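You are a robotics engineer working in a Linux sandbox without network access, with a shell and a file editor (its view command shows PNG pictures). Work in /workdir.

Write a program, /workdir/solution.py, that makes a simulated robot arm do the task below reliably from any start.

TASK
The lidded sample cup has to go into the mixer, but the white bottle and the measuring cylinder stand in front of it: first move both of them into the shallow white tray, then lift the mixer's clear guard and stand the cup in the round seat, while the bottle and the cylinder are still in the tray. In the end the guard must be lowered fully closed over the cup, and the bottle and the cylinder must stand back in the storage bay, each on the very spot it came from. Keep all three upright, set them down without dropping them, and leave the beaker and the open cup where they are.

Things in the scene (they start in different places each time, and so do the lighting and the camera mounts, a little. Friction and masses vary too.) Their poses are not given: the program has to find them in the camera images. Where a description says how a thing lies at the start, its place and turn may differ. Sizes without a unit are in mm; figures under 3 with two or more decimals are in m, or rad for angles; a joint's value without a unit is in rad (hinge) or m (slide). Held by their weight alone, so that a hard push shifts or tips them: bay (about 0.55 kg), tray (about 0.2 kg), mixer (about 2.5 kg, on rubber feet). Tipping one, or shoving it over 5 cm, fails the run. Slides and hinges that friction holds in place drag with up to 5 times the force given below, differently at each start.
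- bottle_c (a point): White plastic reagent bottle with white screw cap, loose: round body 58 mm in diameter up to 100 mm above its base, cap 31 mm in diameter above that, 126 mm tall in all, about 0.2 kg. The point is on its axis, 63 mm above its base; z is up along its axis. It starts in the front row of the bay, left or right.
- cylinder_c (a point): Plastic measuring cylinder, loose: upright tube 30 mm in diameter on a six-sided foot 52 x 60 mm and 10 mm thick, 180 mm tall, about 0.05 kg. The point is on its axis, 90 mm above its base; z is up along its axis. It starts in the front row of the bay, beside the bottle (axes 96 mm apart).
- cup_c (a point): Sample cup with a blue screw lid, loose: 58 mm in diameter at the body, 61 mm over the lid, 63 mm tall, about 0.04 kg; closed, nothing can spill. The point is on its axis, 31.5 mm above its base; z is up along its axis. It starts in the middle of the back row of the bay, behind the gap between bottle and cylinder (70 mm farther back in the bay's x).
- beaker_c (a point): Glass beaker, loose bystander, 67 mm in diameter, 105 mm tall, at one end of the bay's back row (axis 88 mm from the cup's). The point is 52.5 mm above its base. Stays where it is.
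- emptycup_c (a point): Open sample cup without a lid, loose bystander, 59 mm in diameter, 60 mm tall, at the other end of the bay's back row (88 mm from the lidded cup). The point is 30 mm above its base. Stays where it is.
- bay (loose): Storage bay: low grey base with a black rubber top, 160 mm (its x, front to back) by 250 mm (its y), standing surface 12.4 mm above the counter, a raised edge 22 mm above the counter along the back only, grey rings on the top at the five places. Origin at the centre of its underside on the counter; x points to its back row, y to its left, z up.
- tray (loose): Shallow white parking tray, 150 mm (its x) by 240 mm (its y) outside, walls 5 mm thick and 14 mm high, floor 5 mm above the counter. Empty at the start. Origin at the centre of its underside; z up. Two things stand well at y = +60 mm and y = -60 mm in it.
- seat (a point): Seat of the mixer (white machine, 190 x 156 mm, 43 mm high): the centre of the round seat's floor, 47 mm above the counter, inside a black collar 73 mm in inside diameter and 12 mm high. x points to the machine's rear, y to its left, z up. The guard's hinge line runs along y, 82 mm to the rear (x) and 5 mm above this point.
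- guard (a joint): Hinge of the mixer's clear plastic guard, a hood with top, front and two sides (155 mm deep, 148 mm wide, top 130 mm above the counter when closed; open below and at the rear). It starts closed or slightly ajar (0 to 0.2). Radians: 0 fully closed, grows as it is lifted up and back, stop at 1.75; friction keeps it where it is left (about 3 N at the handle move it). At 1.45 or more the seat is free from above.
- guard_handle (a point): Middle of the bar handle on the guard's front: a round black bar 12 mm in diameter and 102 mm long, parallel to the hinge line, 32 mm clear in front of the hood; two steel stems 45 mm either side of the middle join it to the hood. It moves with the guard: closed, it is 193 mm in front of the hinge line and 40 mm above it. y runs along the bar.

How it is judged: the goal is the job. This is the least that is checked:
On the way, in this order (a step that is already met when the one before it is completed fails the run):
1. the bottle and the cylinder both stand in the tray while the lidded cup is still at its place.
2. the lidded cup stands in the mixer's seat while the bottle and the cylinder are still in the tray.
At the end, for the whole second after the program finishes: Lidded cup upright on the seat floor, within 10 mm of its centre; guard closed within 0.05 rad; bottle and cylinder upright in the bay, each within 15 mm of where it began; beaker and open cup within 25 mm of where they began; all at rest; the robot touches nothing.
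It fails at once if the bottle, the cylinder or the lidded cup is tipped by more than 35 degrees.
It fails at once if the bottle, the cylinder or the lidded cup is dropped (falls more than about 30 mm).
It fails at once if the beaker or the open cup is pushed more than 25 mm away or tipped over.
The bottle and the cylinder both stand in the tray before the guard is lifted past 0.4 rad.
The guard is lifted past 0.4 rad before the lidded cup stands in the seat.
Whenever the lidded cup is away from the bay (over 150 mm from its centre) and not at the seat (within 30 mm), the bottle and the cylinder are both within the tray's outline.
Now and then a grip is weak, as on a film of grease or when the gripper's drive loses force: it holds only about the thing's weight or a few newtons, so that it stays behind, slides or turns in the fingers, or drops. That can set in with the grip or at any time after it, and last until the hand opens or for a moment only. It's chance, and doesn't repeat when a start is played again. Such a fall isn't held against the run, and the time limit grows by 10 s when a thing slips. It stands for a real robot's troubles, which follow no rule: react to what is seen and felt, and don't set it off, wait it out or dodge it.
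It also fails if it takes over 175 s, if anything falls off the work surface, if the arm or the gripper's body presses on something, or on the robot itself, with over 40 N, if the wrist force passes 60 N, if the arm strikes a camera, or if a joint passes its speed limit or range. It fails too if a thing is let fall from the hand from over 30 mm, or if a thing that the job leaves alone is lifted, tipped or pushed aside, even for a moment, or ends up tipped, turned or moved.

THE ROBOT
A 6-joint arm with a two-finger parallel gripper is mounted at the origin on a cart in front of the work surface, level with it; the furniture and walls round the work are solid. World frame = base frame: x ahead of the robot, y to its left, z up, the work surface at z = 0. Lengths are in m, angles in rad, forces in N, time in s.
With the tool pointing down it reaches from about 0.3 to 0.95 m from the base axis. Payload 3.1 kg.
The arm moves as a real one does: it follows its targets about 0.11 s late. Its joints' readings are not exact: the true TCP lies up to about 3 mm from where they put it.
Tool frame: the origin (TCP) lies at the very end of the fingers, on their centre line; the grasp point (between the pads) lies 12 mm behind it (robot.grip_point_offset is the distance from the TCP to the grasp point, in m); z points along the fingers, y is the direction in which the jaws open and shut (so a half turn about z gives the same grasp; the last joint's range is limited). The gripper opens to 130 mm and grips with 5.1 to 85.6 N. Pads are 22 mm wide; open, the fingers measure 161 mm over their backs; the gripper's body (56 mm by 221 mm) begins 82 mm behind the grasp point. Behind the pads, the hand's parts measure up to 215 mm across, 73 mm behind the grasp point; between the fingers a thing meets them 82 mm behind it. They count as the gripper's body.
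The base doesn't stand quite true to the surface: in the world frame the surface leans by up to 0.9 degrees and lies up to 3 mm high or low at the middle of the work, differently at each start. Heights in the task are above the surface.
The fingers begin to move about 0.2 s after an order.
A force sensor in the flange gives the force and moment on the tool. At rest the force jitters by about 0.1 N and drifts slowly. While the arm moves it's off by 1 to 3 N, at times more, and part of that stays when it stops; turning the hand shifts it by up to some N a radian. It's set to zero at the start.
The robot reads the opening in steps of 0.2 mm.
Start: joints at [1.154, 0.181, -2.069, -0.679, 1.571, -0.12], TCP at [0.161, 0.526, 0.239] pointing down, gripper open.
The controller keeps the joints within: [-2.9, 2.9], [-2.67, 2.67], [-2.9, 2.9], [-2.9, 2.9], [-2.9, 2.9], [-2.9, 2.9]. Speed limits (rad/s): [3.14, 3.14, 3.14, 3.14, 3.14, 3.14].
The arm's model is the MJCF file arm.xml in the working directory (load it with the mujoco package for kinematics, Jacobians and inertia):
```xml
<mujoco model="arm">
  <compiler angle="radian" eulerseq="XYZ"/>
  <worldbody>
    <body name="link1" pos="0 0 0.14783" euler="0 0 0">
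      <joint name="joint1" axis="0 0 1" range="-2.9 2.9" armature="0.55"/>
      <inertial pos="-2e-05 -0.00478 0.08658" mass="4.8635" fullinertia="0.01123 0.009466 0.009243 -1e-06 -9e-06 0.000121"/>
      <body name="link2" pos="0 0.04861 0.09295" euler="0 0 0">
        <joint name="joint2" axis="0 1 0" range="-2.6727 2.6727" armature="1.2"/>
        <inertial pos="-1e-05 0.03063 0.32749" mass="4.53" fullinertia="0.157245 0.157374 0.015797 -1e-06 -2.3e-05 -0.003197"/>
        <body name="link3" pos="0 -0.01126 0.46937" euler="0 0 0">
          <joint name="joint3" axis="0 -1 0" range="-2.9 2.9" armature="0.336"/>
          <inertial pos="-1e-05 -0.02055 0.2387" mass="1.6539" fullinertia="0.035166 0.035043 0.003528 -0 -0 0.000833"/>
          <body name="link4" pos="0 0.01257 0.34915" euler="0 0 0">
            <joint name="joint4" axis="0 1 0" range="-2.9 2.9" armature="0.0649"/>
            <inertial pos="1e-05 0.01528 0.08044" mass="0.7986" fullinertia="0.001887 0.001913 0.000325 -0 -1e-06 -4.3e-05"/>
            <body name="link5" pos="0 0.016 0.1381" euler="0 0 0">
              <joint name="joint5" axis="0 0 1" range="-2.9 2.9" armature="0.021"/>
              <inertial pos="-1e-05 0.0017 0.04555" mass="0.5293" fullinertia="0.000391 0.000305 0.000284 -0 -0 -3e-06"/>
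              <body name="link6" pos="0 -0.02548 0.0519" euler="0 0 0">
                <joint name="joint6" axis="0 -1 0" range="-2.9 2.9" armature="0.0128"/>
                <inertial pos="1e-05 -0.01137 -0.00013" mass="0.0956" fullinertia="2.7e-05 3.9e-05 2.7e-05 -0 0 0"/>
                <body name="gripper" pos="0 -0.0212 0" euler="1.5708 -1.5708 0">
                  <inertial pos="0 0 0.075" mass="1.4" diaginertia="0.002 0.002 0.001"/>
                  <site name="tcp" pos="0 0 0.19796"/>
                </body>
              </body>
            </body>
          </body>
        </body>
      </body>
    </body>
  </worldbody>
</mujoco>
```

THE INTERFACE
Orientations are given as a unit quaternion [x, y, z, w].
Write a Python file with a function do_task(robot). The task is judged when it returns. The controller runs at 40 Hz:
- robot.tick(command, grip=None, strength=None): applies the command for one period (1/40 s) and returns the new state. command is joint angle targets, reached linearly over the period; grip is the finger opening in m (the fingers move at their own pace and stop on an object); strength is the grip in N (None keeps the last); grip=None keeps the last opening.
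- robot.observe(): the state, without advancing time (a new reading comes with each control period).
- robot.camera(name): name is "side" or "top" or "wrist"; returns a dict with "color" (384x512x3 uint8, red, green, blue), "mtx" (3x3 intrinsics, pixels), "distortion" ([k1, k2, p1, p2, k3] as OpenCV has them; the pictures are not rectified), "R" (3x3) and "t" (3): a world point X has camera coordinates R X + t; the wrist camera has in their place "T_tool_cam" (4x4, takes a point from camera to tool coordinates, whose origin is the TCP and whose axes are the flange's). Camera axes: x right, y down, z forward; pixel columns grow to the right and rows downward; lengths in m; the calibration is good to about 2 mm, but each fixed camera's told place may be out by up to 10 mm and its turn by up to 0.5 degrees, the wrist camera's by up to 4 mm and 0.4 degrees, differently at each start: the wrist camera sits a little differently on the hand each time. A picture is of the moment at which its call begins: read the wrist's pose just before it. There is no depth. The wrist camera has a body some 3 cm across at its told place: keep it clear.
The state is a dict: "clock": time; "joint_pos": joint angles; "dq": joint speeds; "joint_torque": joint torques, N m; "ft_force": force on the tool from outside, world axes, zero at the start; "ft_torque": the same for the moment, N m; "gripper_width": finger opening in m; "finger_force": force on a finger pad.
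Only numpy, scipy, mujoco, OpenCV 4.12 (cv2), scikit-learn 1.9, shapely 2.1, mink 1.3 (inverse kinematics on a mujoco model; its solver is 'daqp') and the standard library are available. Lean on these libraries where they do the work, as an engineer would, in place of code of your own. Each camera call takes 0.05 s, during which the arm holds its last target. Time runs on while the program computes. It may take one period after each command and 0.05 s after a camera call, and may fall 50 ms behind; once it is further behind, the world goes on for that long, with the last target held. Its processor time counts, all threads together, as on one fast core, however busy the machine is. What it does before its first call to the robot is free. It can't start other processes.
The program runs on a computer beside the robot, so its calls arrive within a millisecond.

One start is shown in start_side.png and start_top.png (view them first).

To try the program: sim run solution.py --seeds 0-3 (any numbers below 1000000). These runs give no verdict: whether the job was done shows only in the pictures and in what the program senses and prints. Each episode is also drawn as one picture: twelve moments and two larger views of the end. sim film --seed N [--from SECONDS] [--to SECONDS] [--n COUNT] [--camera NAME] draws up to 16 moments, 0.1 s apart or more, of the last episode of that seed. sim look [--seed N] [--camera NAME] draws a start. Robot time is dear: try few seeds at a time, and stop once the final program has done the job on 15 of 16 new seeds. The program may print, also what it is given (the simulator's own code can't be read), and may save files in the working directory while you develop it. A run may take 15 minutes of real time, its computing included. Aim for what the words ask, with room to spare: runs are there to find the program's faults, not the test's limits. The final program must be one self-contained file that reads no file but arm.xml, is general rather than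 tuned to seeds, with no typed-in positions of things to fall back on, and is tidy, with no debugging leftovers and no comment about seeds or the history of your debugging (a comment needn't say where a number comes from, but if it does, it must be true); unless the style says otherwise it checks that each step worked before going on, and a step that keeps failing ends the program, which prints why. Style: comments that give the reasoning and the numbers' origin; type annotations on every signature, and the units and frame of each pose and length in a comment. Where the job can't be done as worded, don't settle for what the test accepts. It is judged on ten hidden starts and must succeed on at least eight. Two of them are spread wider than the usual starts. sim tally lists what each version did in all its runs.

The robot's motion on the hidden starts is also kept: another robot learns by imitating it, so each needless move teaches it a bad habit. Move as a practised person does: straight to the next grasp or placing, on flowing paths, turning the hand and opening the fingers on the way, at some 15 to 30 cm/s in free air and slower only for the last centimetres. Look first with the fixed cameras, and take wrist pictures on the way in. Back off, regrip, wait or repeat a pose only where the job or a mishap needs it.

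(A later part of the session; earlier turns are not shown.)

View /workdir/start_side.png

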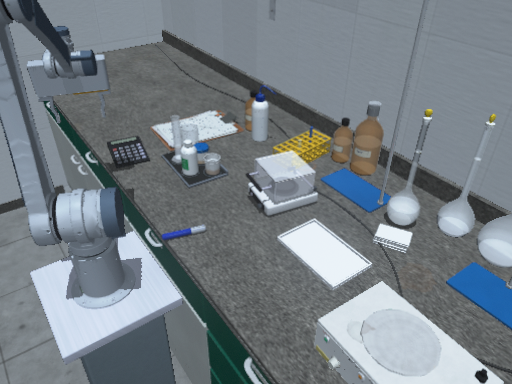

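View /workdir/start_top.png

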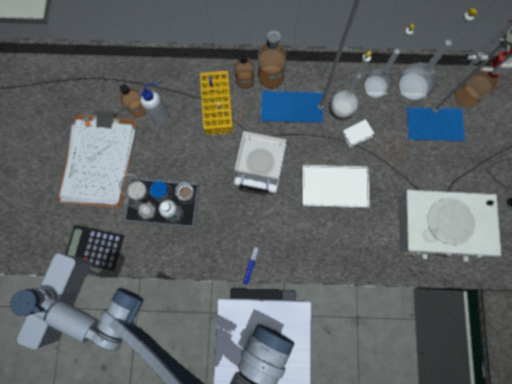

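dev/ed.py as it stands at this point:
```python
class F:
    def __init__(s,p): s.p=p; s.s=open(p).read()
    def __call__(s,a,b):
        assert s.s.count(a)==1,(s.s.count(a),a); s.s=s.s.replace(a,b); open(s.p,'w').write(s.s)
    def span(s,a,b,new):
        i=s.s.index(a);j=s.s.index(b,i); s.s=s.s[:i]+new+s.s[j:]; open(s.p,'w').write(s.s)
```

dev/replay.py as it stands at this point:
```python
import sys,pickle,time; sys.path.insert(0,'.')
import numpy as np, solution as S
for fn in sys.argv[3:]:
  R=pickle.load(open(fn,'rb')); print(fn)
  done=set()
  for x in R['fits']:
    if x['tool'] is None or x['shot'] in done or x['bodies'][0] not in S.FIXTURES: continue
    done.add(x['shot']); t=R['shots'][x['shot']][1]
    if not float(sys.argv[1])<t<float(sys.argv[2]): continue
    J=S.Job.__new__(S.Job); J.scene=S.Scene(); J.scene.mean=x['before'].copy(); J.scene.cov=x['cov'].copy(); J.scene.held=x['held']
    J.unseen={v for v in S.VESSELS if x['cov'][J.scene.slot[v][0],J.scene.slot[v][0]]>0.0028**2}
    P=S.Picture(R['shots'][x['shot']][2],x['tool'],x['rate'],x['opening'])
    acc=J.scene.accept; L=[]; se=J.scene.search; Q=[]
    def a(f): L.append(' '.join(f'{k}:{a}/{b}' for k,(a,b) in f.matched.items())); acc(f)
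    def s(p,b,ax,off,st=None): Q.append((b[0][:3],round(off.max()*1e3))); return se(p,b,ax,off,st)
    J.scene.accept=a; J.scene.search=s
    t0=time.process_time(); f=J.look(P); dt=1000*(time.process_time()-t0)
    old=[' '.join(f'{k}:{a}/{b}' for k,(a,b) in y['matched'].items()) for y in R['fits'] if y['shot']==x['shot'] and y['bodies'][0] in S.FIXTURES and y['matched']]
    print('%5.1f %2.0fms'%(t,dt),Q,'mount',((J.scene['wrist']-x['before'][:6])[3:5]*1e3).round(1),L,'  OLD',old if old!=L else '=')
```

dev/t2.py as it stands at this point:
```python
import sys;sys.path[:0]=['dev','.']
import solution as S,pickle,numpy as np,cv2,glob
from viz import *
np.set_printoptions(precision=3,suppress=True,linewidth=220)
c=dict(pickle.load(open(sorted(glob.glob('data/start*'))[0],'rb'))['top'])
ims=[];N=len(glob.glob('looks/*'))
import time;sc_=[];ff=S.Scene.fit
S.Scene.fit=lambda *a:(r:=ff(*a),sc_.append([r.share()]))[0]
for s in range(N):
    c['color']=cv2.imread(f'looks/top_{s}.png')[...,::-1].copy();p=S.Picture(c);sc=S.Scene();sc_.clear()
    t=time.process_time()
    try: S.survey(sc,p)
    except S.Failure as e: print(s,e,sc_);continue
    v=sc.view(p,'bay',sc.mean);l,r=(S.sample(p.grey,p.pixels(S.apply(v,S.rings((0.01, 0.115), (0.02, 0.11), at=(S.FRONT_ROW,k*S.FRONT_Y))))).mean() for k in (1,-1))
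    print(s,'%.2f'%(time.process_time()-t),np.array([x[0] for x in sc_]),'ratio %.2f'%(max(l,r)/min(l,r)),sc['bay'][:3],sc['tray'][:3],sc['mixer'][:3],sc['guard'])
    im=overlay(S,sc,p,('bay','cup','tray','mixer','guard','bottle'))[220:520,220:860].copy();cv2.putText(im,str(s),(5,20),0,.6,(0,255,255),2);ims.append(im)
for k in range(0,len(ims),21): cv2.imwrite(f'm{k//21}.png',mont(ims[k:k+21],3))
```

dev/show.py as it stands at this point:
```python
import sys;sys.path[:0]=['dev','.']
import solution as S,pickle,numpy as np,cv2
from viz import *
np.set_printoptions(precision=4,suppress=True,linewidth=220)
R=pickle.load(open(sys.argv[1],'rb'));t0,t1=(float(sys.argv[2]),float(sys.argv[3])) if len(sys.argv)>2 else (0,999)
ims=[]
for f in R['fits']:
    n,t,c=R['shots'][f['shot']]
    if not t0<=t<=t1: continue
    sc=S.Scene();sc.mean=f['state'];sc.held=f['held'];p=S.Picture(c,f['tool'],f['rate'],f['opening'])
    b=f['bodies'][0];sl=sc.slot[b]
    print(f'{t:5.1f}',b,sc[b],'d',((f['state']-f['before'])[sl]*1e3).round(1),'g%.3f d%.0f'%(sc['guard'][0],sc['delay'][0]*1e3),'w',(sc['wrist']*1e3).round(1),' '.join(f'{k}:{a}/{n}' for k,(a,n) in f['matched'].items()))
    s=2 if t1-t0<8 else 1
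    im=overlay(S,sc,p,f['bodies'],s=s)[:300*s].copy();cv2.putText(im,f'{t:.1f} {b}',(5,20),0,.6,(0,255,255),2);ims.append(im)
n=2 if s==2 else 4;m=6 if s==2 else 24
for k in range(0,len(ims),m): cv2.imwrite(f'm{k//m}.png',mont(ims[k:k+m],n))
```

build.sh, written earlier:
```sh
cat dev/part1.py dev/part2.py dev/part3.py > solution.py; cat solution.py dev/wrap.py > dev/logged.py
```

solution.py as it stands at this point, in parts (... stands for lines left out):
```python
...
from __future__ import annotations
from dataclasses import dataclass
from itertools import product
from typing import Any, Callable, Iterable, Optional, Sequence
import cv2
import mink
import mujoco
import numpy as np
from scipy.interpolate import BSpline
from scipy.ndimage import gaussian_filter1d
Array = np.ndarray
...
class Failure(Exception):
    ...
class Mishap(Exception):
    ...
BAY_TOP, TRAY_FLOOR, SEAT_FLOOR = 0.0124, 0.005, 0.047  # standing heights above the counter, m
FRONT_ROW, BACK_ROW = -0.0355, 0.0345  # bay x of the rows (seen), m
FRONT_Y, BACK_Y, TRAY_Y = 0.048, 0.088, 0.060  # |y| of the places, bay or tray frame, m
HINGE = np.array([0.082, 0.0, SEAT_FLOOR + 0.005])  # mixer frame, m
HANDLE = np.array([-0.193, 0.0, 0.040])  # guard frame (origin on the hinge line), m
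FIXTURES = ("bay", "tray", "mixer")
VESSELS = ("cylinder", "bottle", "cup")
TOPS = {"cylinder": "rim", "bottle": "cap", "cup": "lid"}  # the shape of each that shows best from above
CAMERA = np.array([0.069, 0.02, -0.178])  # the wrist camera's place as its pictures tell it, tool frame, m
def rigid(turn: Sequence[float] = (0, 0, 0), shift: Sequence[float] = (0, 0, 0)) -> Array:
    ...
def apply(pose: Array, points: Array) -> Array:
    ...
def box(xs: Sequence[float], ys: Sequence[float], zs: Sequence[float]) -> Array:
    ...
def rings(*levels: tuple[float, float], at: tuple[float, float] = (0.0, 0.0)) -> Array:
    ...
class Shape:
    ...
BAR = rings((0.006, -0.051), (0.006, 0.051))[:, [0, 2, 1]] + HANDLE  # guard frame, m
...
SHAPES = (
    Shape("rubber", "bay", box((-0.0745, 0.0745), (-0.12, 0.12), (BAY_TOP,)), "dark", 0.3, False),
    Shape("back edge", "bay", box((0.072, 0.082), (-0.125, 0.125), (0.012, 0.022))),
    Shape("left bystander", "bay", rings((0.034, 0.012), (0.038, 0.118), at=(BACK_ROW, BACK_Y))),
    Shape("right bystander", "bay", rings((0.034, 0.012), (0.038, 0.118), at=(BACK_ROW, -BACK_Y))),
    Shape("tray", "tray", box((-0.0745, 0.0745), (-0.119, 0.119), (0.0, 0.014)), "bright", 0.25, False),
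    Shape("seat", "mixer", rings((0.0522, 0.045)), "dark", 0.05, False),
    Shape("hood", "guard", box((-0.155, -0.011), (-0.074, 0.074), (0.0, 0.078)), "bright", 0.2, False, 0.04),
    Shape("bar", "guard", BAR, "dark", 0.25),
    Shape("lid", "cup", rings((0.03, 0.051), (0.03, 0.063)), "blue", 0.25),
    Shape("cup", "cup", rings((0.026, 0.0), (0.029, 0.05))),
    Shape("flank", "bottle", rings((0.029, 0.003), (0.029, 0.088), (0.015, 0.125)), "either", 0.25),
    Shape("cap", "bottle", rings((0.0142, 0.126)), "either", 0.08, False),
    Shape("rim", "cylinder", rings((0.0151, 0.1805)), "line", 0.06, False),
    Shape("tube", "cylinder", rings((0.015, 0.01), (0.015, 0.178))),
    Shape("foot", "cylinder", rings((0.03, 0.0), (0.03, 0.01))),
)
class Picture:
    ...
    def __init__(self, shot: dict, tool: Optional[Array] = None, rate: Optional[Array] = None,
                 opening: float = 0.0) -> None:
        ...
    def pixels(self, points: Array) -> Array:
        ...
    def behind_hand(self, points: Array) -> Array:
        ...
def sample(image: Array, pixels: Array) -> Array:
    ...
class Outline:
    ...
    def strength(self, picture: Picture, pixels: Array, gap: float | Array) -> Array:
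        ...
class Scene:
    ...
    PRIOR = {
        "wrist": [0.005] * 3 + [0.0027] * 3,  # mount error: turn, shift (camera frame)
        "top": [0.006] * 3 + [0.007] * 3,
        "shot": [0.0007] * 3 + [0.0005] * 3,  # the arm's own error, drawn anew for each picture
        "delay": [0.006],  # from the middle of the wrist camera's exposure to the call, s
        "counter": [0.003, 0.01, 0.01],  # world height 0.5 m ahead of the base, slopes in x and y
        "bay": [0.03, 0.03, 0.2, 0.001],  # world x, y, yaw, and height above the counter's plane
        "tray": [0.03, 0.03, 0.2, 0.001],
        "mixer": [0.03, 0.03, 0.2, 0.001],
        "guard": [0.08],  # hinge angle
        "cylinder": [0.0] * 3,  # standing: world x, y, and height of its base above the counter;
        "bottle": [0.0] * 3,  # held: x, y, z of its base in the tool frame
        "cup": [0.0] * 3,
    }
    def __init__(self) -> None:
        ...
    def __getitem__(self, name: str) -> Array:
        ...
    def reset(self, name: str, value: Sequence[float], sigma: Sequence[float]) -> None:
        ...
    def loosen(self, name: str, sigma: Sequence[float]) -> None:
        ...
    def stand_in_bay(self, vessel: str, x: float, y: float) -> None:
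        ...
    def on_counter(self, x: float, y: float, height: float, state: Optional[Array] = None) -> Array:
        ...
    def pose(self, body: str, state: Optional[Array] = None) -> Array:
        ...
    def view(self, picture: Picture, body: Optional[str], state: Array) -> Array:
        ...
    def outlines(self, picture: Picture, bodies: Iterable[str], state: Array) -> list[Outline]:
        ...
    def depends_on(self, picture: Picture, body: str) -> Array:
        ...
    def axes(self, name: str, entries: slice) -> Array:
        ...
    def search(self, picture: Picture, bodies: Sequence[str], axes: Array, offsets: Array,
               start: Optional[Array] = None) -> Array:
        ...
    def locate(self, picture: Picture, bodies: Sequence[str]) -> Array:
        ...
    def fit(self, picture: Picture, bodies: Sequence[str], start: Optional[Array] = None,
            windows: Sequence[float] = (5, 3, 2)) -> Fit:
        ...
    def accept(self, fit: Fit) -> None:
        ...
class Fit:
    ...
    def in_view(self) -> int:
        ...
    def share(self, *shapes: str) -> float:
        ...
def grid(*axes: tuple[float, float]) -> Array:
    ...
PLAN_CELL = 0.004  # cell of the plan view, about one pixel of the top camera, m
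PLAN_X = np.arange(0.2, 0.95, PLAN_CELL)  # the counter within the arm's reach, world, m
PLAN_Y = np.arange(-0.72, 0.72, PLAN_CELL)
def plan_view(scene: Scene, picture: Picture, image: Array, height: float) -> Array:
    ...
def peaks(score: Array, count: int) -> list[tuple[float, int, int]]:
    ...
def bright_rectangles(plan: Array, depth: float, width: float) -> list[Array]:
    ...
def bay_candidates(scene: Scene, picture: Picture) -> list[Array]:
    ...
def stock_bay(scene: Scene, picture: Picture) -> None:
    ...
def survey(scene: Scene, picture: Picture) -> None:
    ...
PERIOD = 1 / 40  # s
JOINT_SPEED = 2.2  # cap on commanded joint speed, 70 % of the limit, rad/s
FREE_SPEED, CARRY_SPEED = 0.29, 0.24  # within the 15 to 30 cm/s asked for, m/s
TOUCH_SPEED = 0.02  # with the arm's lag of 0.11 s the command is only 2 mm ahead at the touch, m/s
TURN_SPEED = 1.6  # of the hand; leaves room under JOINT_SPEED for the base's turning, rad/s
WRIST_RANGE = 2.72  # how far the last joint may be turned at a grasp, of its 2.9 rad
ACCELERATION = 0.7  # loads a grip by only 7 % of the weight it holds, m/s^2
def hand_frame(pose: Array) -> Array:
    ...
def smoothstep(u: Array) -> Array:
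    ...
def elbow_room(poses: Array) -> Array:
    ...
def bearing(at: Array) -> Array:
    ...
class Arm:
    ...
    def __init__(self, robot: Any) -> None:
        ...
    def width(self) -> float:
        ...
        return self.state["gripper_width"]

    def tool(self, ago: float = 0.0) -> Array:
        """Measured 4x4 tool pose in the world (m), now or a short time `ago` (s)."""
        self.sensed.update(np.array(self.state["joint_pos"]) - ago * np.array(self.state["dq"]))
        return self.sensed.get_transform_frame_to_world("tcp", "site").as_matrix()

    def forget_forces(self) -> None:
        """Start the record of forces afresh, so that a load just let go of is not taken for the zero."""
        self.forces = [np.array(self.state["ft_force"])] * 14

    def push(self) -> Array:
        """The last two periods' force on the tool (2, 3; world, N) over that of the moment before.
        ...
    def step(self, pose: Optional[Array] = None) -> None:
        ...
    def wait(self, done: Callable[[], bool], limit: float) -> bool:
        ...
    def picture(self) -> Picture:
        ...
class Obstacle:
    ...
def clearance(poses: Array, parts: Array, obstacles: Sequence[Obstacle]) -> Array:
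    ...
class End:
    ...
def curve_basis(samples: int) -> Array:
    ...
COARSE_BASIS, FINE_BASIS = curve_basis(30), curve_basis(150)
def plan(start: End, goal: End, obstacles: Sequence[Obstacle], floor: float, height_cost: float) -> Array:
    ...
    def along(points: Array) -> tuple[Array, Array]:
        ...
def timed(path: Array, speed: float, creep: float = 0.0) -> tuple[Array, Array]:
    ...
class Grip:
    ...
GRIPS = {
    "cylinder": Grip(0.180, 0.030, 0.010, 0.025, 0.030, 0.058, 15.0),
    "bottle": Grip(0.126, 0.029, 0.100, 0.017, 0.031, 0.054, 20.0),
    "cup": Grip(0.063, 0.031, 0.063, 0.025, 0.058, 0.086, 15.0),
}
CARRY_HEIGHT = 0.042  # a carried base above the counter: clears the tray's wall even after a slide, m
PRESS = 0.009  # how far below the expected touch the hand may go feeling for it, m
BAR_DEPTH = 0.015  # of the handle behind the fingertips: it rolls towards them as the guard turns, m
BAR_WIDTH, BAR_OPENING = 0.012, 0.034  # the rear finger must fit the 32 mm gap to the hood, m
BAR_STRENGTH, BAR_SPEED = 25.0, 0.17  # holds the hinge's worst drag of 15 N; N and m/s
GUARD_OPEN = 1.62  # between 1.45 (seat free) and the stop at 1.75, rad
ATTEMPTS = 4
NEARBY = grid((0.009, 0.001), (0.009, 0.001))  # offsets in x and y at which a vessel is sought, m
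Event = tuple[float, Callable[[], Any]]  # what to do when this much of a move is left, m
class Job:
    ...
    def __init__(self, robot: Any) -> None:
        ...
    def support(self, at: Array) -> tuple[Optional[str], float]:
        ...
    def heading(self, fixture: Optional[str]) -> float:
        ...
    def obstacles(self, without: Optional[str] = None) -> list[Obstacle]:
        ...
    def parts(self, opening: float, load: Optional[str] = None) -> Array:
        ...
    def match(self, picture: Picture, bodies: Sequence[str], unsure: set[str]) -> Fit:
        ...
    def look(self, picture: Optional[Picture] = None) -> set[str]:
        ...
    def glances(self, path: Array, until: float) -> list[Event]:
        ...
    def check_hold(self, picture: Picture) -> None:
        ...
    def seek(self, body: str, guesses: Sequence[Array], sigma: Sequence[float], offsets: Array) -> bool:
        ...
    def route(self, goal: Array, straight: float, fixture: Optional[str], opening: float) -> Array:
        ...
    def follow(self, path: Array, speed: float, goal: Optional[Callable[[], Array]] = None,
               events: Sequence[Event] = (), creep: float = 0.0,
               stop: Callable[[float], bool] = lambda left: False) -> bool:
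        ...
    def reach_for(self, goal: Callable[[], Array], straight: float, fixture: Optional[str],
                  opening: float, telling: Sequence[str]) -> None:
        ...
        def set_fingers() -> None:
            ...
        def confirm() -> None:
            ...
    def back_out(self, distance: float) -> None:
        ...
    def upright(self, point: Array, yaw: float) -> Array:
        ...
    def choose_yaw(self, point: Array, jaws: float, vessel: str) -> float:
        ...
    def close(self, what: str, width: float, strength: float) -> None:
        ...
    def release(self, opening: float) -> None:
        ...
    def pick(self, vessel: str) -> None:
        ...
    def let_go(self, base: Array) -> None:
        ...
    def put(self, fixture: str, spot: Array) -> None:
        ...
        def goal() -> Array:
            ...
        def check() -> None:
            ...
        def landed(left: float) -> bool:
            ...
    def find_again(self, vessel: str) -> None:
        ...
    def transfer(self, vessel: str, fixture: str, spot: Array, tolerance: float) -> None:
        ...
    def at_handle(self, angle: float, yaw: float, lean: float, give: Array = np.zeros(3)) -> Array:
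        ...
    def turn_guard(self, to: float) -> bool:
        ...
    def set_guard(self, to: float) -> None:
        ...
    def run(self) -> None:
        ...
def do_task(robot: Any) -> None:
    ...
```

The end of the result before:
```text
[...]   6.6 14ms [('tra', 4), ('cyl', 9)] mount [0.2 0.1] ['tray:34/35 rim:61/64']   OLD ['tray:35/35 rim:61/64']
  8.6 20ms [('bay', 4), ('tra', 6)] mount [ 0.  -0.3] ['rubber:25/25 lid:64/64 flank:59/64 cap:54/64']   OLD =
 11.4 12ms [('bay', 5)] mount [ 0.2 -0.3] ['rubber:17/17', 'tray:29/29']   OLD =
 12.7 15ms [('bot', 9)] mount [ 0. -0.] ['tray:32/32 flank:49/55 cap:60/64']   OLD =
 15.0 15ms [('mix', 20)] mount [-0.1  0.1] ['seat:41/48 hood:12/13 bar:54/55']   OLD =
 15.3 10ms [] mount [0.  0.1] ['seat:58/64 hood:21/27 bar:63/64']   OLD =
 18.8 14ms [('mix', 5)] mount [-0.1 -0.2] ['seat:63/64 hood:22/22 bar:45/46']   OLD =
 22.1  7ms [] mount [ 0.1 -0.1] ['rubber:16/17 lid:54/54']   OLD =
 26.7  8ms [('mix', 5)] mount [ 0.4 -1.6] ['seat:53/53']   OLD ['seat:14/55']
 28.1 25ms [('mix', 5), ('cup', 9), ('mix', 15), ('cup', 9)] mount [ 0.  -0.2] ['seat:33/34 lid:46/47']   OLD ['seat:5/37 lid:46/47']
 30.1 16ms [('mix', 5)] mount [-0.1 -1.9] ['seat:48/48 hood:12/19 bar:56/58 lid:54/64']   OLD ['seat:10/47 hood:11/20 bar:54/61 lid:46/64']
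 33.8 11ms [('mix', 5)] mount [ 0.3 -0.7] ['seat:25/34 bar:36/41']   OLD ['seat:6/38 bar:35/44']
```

```bash
cd /workdir && python - <<'E'
import sys; sys.path.insert(0,'dev'); from ed import F
r=F('dev/part1.py')
r('''        reach = min(3.5 * np.sqrt(np.diag(axes @ self.cov @ axes.T).max()), 0.04)
        if reach < 0.004:  # within the fit's own window, m
            return self.mean
        step''','''        sigma = np.sqrt(np.diag(axes @ self.cov @ axes.T).max())
        if sigma < 0.0011:  # well within the fit's own window, m
            return self.mean
        reach = min(3.5 * sigma + 0.002, 0.04)  # the arm's own error changes as it turns, too; m
        step''')
r=F('dev/part3.py')
r('fit.share() > least - 0.1 and','fit.share() > 0.5 and')
r('''            # A stretch of one edge could be matched anywhere, so a first sighting needs more.
            if fit.share() > 0.55 and fit.in_view >= (40 if name in self.unseen & set(FIXTURES) else 16):
                scene.accept(fit)
''','''            # A stretch of one edge could be matched anywhere, so a first sighting needs more. Later,
            # one shape that fits well will do: glare or a white ground can wipe out the others.
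            if name in self.unseen & set(FIXTURES):
                good = fit.share() > 0.55 and fit.in_view >= 40
            else:
                good = (fit.share() > 0.55 and fit.in_view >= 16
                        or any(total >= 30 and hits > 0.75 * total for hits, total in fit.matched.values()))
            if good:
                scene.accept(fit)
''')
r('''        scene.loosen("mixer", [0.001, 0.001, 0.005, 0])
        if self.look().isdisjoint(["bar", "hood"]):
            raise Mishap("the guard is not where it was led")
        return stopped
''','''        scene.loosen("mixer", [0.001, 0.001, 0.005, 0])  # it may have crept on its feet
        return stopped
''')
r('''                stopped = self.turn_guard(to)
''','''                stopped = self.turn_guard(to)
                if self.look().isdisjoint(["bar", "hood"]):
                    raise Mishap("the guard is not where it was led")
''')
E
sh dev/build.sh; awk 'length>120' solution.py; python dev/replay.py 0 99 data/run_*.pkl > r2.txt; grep -c . r2.txt; grep -n "\[\]   OLD \[" r2.txt; tail -5 r2.txt; python dev/t2.py | awk '{print $2}' | wc -l; python dev/t2.py | grep -ci fail; rm r2.txt; sim run dev/logged.py --seeds 210
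```

```text
126
 22.1  6ms [] mount [ 0.1 -0.1] ['rubber:16/17 lid:54/54']   OLD =
 26.7  7ms [('mix', 7)] mount [ 0.4 -1.6] ['seat:53/53']   OLD ['seat:14/55']
 28.1 23ms [('mix', 7), ('cup', 9), ('mix', 16), ('cup', 9)] mount [ 0.  -0.2] ['seat:33/35 lid:45/47']   OLD ['seat:5/37 lid:46/47']
 30.1 15ms [('mix', 7)] mount [-0.1 -1.9] ['seat:47/47 hood:12/19 bar:56/58 lid:55/64']   OLD ['seat:10/47 hood:11/20 bar:54/61 lid:46/64']
 33.8 10ms [('mix', 7)] mount [ 0.3 -0.7] ['seat:26/33 bar:37/40']   OLD ['seat:6/38 bar:35/44']
80
0
seed 210: ran (49.26 s, 0.06 s of it while the program computed)
  peaks (forces smoothed over 0.04 s; joint_speed as a share of its limit): {'wrist_N': 21.03, 'joint_speed': 0.43}
  printed:
    done
    data/run_e97e_16871.pkl
seed 210 drawn, picture: /workdir/pics/film_49_210.png
1 run
```

```bash
cd /workdir && python dev/show.py data/run_e97e_16871.pkl | tail -26; sed -n '/^class Job/,$p' solution.py | sed -n '55,150p'; grep -n "def forget_forces" -A3 solution.py
```

```text
 11.4 tray [ 0.637   0.0777 -0.0108  0.0001] d [ 0.1  0.1 -0.6  0. ] g0.018 d6 w [-4.7 -1.8  8.1 -2.9  0.6  1.6] tray:28/29
 12.7 bay [ 0.47    0.3595  0.2183 -0.0002] d [0. 0. 0. 0.] g0.018 d6 w [-4.7 -1.8  8.1 -2.9  0.6  1.6] 
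 12.7 tray [ 0.637   0.078  -0.0104 -0.    ] d [-0.1  0.3  0.4 -0.1] g0.018 d6 w [-4.6 -1.9  7.7 -2.9  0.6  1.6] tray:31/32 flank:48/55 cap:61/64
 15.0 mixer [ 0.5216 -0.339   0.1837 -0.0002] d [ 1.4  0.3  2.4 -0.2] g0.014 d7 w [-4.  -1.4  8.1 -3.   0.7  1.5] seat:41/48 hood:12/13 bar:54/55
 15.3 mixer [ 0.5213 -0.3385  0.181  -0.0004] d [-0.2  0.5 -2.7 -0.1] g0.014 d7 w [-2.9 -1.3  9.  -3.   0.9  1.4] seat:58/64 hood:33/34 bar:63/64
 18.8 mixer [ 0.5206 -0.3381  0.1716 -0.0003] d [-0.7  0.3 -9.4  0. ] g1.616 d7 w [-4.2 -0.8  8.5 -3.1  0.7  1.3] seat:64/64 hood:22/22 bar:45/46
 22.1 bay [ 0.4699  0.3598  0.2189 -0.    ] d [-0.2  0.1  0.9  0. ] g1.616 d7 w [-4.  -1.3  8.4 -3.   0.6  1.3] rubber:16/17 lid:54/54
 22.9 cup [-0.0002  0.0001  0.0388] d [0.1 0.1 0.4] g1.617 d7 w [-4.  -1.3  8.4 -3.   0.7  0.9] lid:32/36
 26.7 cup [-0.0003  0.0001  0.0394] d [-0.   0.   0.6] g1.617 d7 w [-4.  -1.4  8.4 -2.9  0.6  0.5] lid:34/37
 26.7 mixer [ 0.5191 -0.3354  0.1698 -0.0002] d [-1.4  2.6 -1.8  0.1] g1.618 d6 w [-2.  -3.   8.8 -2.6 -0.9  0.2] seat:53/53
 28.1 mixer [ 0.5188 -0.3344  0.1691  0.0003] d [-0.2  1.  -0.8  0.5] g1.618 d7 w [-1.4 -3.2  9.4 -2.5 -1.3 -0.1] seat:34/36 lid:46/47
 30.1 mixer [ 0.5189 -0.3343  0.1682  0.0005] d [ 0.1  0.1 -0.9  0.1] g1.618 d7 w [-1.4 -3.5  9.4 -2.5 -1.4 -0.1] seat:46/47 hood:18/18 bar:55/55 lid:64/64
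 33.8 mixer [ 0.5188 -0.3341  0.1711  0.0005] d [-0.2  0.2  2.9  0. ] g0.001 d7 w [-1.4 -3.8  9.8 -2.4 -1.4 -0. ] seat:43/48 hood:8/10 bar:32/34
 36.6 bay [ 0.4687  0.3625  0.2167 -0.0005] d [-0.  -0.3 -1.  -0.1] g0.001 d7 w [-1.4 -4.3 10.5 -2.3 -1.3  0. ] rubber:10/10
 36.6 tray [ 0.6369  0.0814 -0.0125  0.0002] d [ 0.   0.1  0.1 -0.1] g0.001 d8 w [-1.5 -3.7  9.8 -2.4 -1.4 -0. ] tray:33/34 flank:55/58 cap:57/64
 37.3 bottle [0.0007 0.0001 0.1092] d [ 0.1  0.1 -0.1] g0.001 d8 w [-1.5 -3.6  9.9 -2.5 -1.4  0.1] cap:52/52
 39.4 bottle [0.0007 0.0001 0.1096] d [-0.   0.   0.4] g0.001 d8 w [-1.5 -3.7  9.8 -2.5 -1.4 -0.1] cap:54/54
 39.4 bay [ 0.4687  0.3628  0.2177 -0.0005] d [-0.  -0.   0.1 -0. ] g0.001 d7 w [-1.5 -3.6  9.9 -2.5 -1.4  0.1] rubber:24/24
 40.6 bay [ 0.4686  0.3627  0.2178 -0.0008] d [-0.1 -0.   0.1 -0.2] g0.001 d8 w [-1.5 -3.8  9.9 -2.5 -1.4  0.1] rubber:15/15 flank:46/55 cap:57/64
 40.6 tray [ 0.6368  0.0814 -0.0125  0.0002] d [0. 0. 0. 0.] g0.001 d8 w [-1.5 -3.8  9.9 -2.5 -1.4  0.1] 
 42.5 tray [ 0.6368  0.0814 -0.0125  0.0002] d [-0.   0.   0.1  0. ] g0.001 d8 w [-1.5 -4.   9.8 -2.4 -1.4  0.1] tray:58/58 rim:35/64
 42.5 tray [ 0.6368  0.0813 -0.0127  0.0003] d [-0.  -0.  -0.1  0.1] g0.001 d8 w [-1.5 -3.8  9.9 -2.5 -1.4  0.1] tray:57/57 rim:60/64
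 43.3 cylinder [-0.0001  0.0001  0.1556] d [-0.1  0.1  0.1] g0.001 d8 w [-1.5 -3.8  9.9 -2.5 -1.4  0.1] rim:49/52
 45.9 cylinder [-0.      0.0001  0.1554] d [ 0.1  0.  -0.1] g0.001 d7 w [-1.4 -3.8 10.  -2.5 -1.3  0.2] rim:51/52
 45.9 bay [ 0.4686  0.3627  0.2176 -0.0007] d [ 0.   0.  -0.2  0. ] g0.001 d8 w [-1.6 -3.8 10.1 -2.5 -1.4  0.1] rubber:17/18 flank:14/28
 47.1 bay [ 0.4686  0.3628  0.2176 -0.0009] d [-0.   0.1  0.1 -0.2] g0.001 d8 w [-1.4 -3.7 10.  -2.5 -1.4  0.1] rubber:19/19 rim:64/64
        parts += [(0, y, -0.085, 0.033) for y in np.linspace(-0.085, 0.085, 5)]
        if load:
            parts.append((0, 0, self.scene[load][2] + 0.008, GRIPS[load].radius))  # with room to slide
        return np.array(parts)

    # ---- looking ----

    def match(self, picture: Picture, bodies: Sequence[str], unsure: set[str]) -> Fit:
        """Fit a group of bodies to a wrist picture, seeking each of its `unsure` vessels by itself."""
        scene = self.scene
        start = scene.locate(picture, bodies)
        for vessel in (v for v in VESSELS if v in bodies and v in unsure):
            start = scene.search(picture, [vessel], scene.axes(vessel, slice(2)), NEARBY, start)
        return scene.fit(picture, bodies, start)

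    def look(self, picture: Optional[Picture] = None) -> set[str]:
        """Refine all that a wrist picture shows. Returns the names of the shapes found where expected."""
        scene, picture = self.scene, picture or self.arm.picture()
        groups = {"bay": ["bay"], "tray": ["tray"], "mixer": ["mixer", "guard"]}
        for vessel in VESSELS:
            fixture = self.support(scene[vessel])[0]
            # The lid's colour is lost behind the lowered hood.
            if vessel != scene.held and (fixture != "mixer" or scene["guard"][0] > 1.2):
                groups.setdefault(fixture or vessel, []).append(vessel)
        found = set()
        for name, bodies in groups.items():
            if np.linalg.norm(scene[name][:2] - picture.tool[:2, 3]) > 0.3:  # out of the picture, m
                continue
            fit = self.match(picture, bodies, self.unseen)
            # An outline can settle on the wrong one of two close edges, such as those of the tray's
            # wall or of the cap's side. From another viewpoint it then fits badly, and is sought anew.
            misfits = {body for body, shape in {"tray": "tray", "mixer": "seat", **TOPS}.items()
                       if fit.matched.get(shape, (0, 0))[1] >= 30 and fit.share(shape) < 0.6}
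            if misfits:
                for body in misfits:
                    scene.loosen(body, np.pad([0.004, 0.004], (0, len(scene[body]) - 2)))
                fit = max(fit, self.match(picture, bodies, self.unseen | misfits), key=Fit.share)
            # A stretch of one edge could be matched anywhere, so a first sighting needs more. Later,
            # one shape that fits well will do: glare or a white ground can wipe out the others.
            if name in self.unseen & set(FIXTURES):
                good = fit.share() > 0.55 and fit.in_view >= 40
            else:
                good = (fit.share() > 0.55 and fit.in_view >= 16
                        or any(total >= 30 and hits > 0.75 * total for hits, total in fit.matched.values()))
            if good:
                scene.accept(fit)
                found |= {shape for shape in fit.matched if fit.share(shape) >= 0.5}
                self.unseen -= {name} & set(FIXTURES) | {v for v in bodies if TOPS.get(v) in found}
        return found

    def glances(self, path: Array, until: float) -> list[Event]:
        """A look at each fixture not yet measured, where the path shows the most of it, if that is
        while more than `until` (m) of the path is left."""
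        left = np.r_[np.cumsum(np.linalg.norm(np.diff(path[::-1, :3], axis=0), axis=1))[::-1], 0]
        stations = np.flatnonzero(left > until)[::-6]
        extent = box(np.linspace(-0.09, 0.09, 5), np.linspace(-0.1, 0.1, 5), (0.06,))  # fixture frame, m
        events = []
        for fixture in (f for f in FIXTURES if f in self.unseen and len(stations)):
            points = apply(self.scene.pose(fixture), extent)
            rays = np.array([apply(np.linalg.inv(hand_frame(path[k])), points) for k in stations]) - CAMERA
            x, y = rays[..., 0] / rays[..., 2], rays[..., 1] / rays[..., 2]
            shown = ((-0.42 < x) & (x < 0.26) & (np.abs(y) < 0.68)).mean(1)  # clear of the hand (seen)
            if shown.max() >= 0.6:
                events.append((left[stations[shown.argmax()]], self.look))
        return events

    def check_hold(self, picture: Picture) -> None:
        """Measure how far down the held vessel has slid, if its top is no longer where it was."""
        scene, vessel = self.scene, self.scene.held
        scene.reset(vessel, scene[vessel], [0.0005, 0.0005, 0.001])
        if scene.fit(picture, [vessel], windows=(3, 2)).share() > 0.7:
            return
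        scene.loosen(vessel, [0.001, 0, 0.015])
        slides = np.arange(-0.004, GRIPS[vessel].overlap, 0.001)[:, None]
        fit = scene.fit(picture, [vessel], scene.search(picture, [vessel], scene.axes(vessel, slice(2, 3)), slides))
        slide = (fit.state[scene.slot[vessel]] - scene[vessel])[2]
        if fit.share() > 0.7 and slide > 0.002:
            print(f"the {vessel} has slid {1000 * slide:.0f} mm in the fingers")
            scene.accept(fit)

    def seek(self, body: str, guesses: Sequence[Array], sigma: Sequence[float], offsets: Array) -> bool:
        """Search a wrist picture for a body that has moved, within `offsets` of each guess at its
        state, which is good to `sigma` (all as laid out in Scene.PRIOR). Returns whether it was found."""
        scene, picture = self.scene, self.arm.picture()
        # One side of the black handle may be lost against the mixer's black front.
        telling, least = (TOPS[body], 0.7) if body in TOPS else ("bar", 0.55)
        fits = []
        for guess in guesses:
            scene.reset(body, guess, sigma)
            axes = scene.axes(body, slice(offsets.shape[1]))
            fit = scene.fit(picture, [body], scene.search(picture, [body], axes, offsets))
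            # A ring of the wrong size fits too, but only at the wrong height.
            plausible = (np.abs(fit.state[scene.slot[body]] - guess) < 2.5 * np.array(sigma)).all()
            if plausible and fit.in_view >= 30 and fit.share() > 0.5 and fit.share(telling) > least:
                fits.append(fit)
        scene.reset(body, guesses[len(guesses) // 2], sigma)
614:    def forget_forces(self) -> None:
615-        """Start the record of forces afresh, so that a load just let go of is not taken for the zero."""
616-        self.forces = [np.array(self.state["ft_force"])] * 14
617-
```

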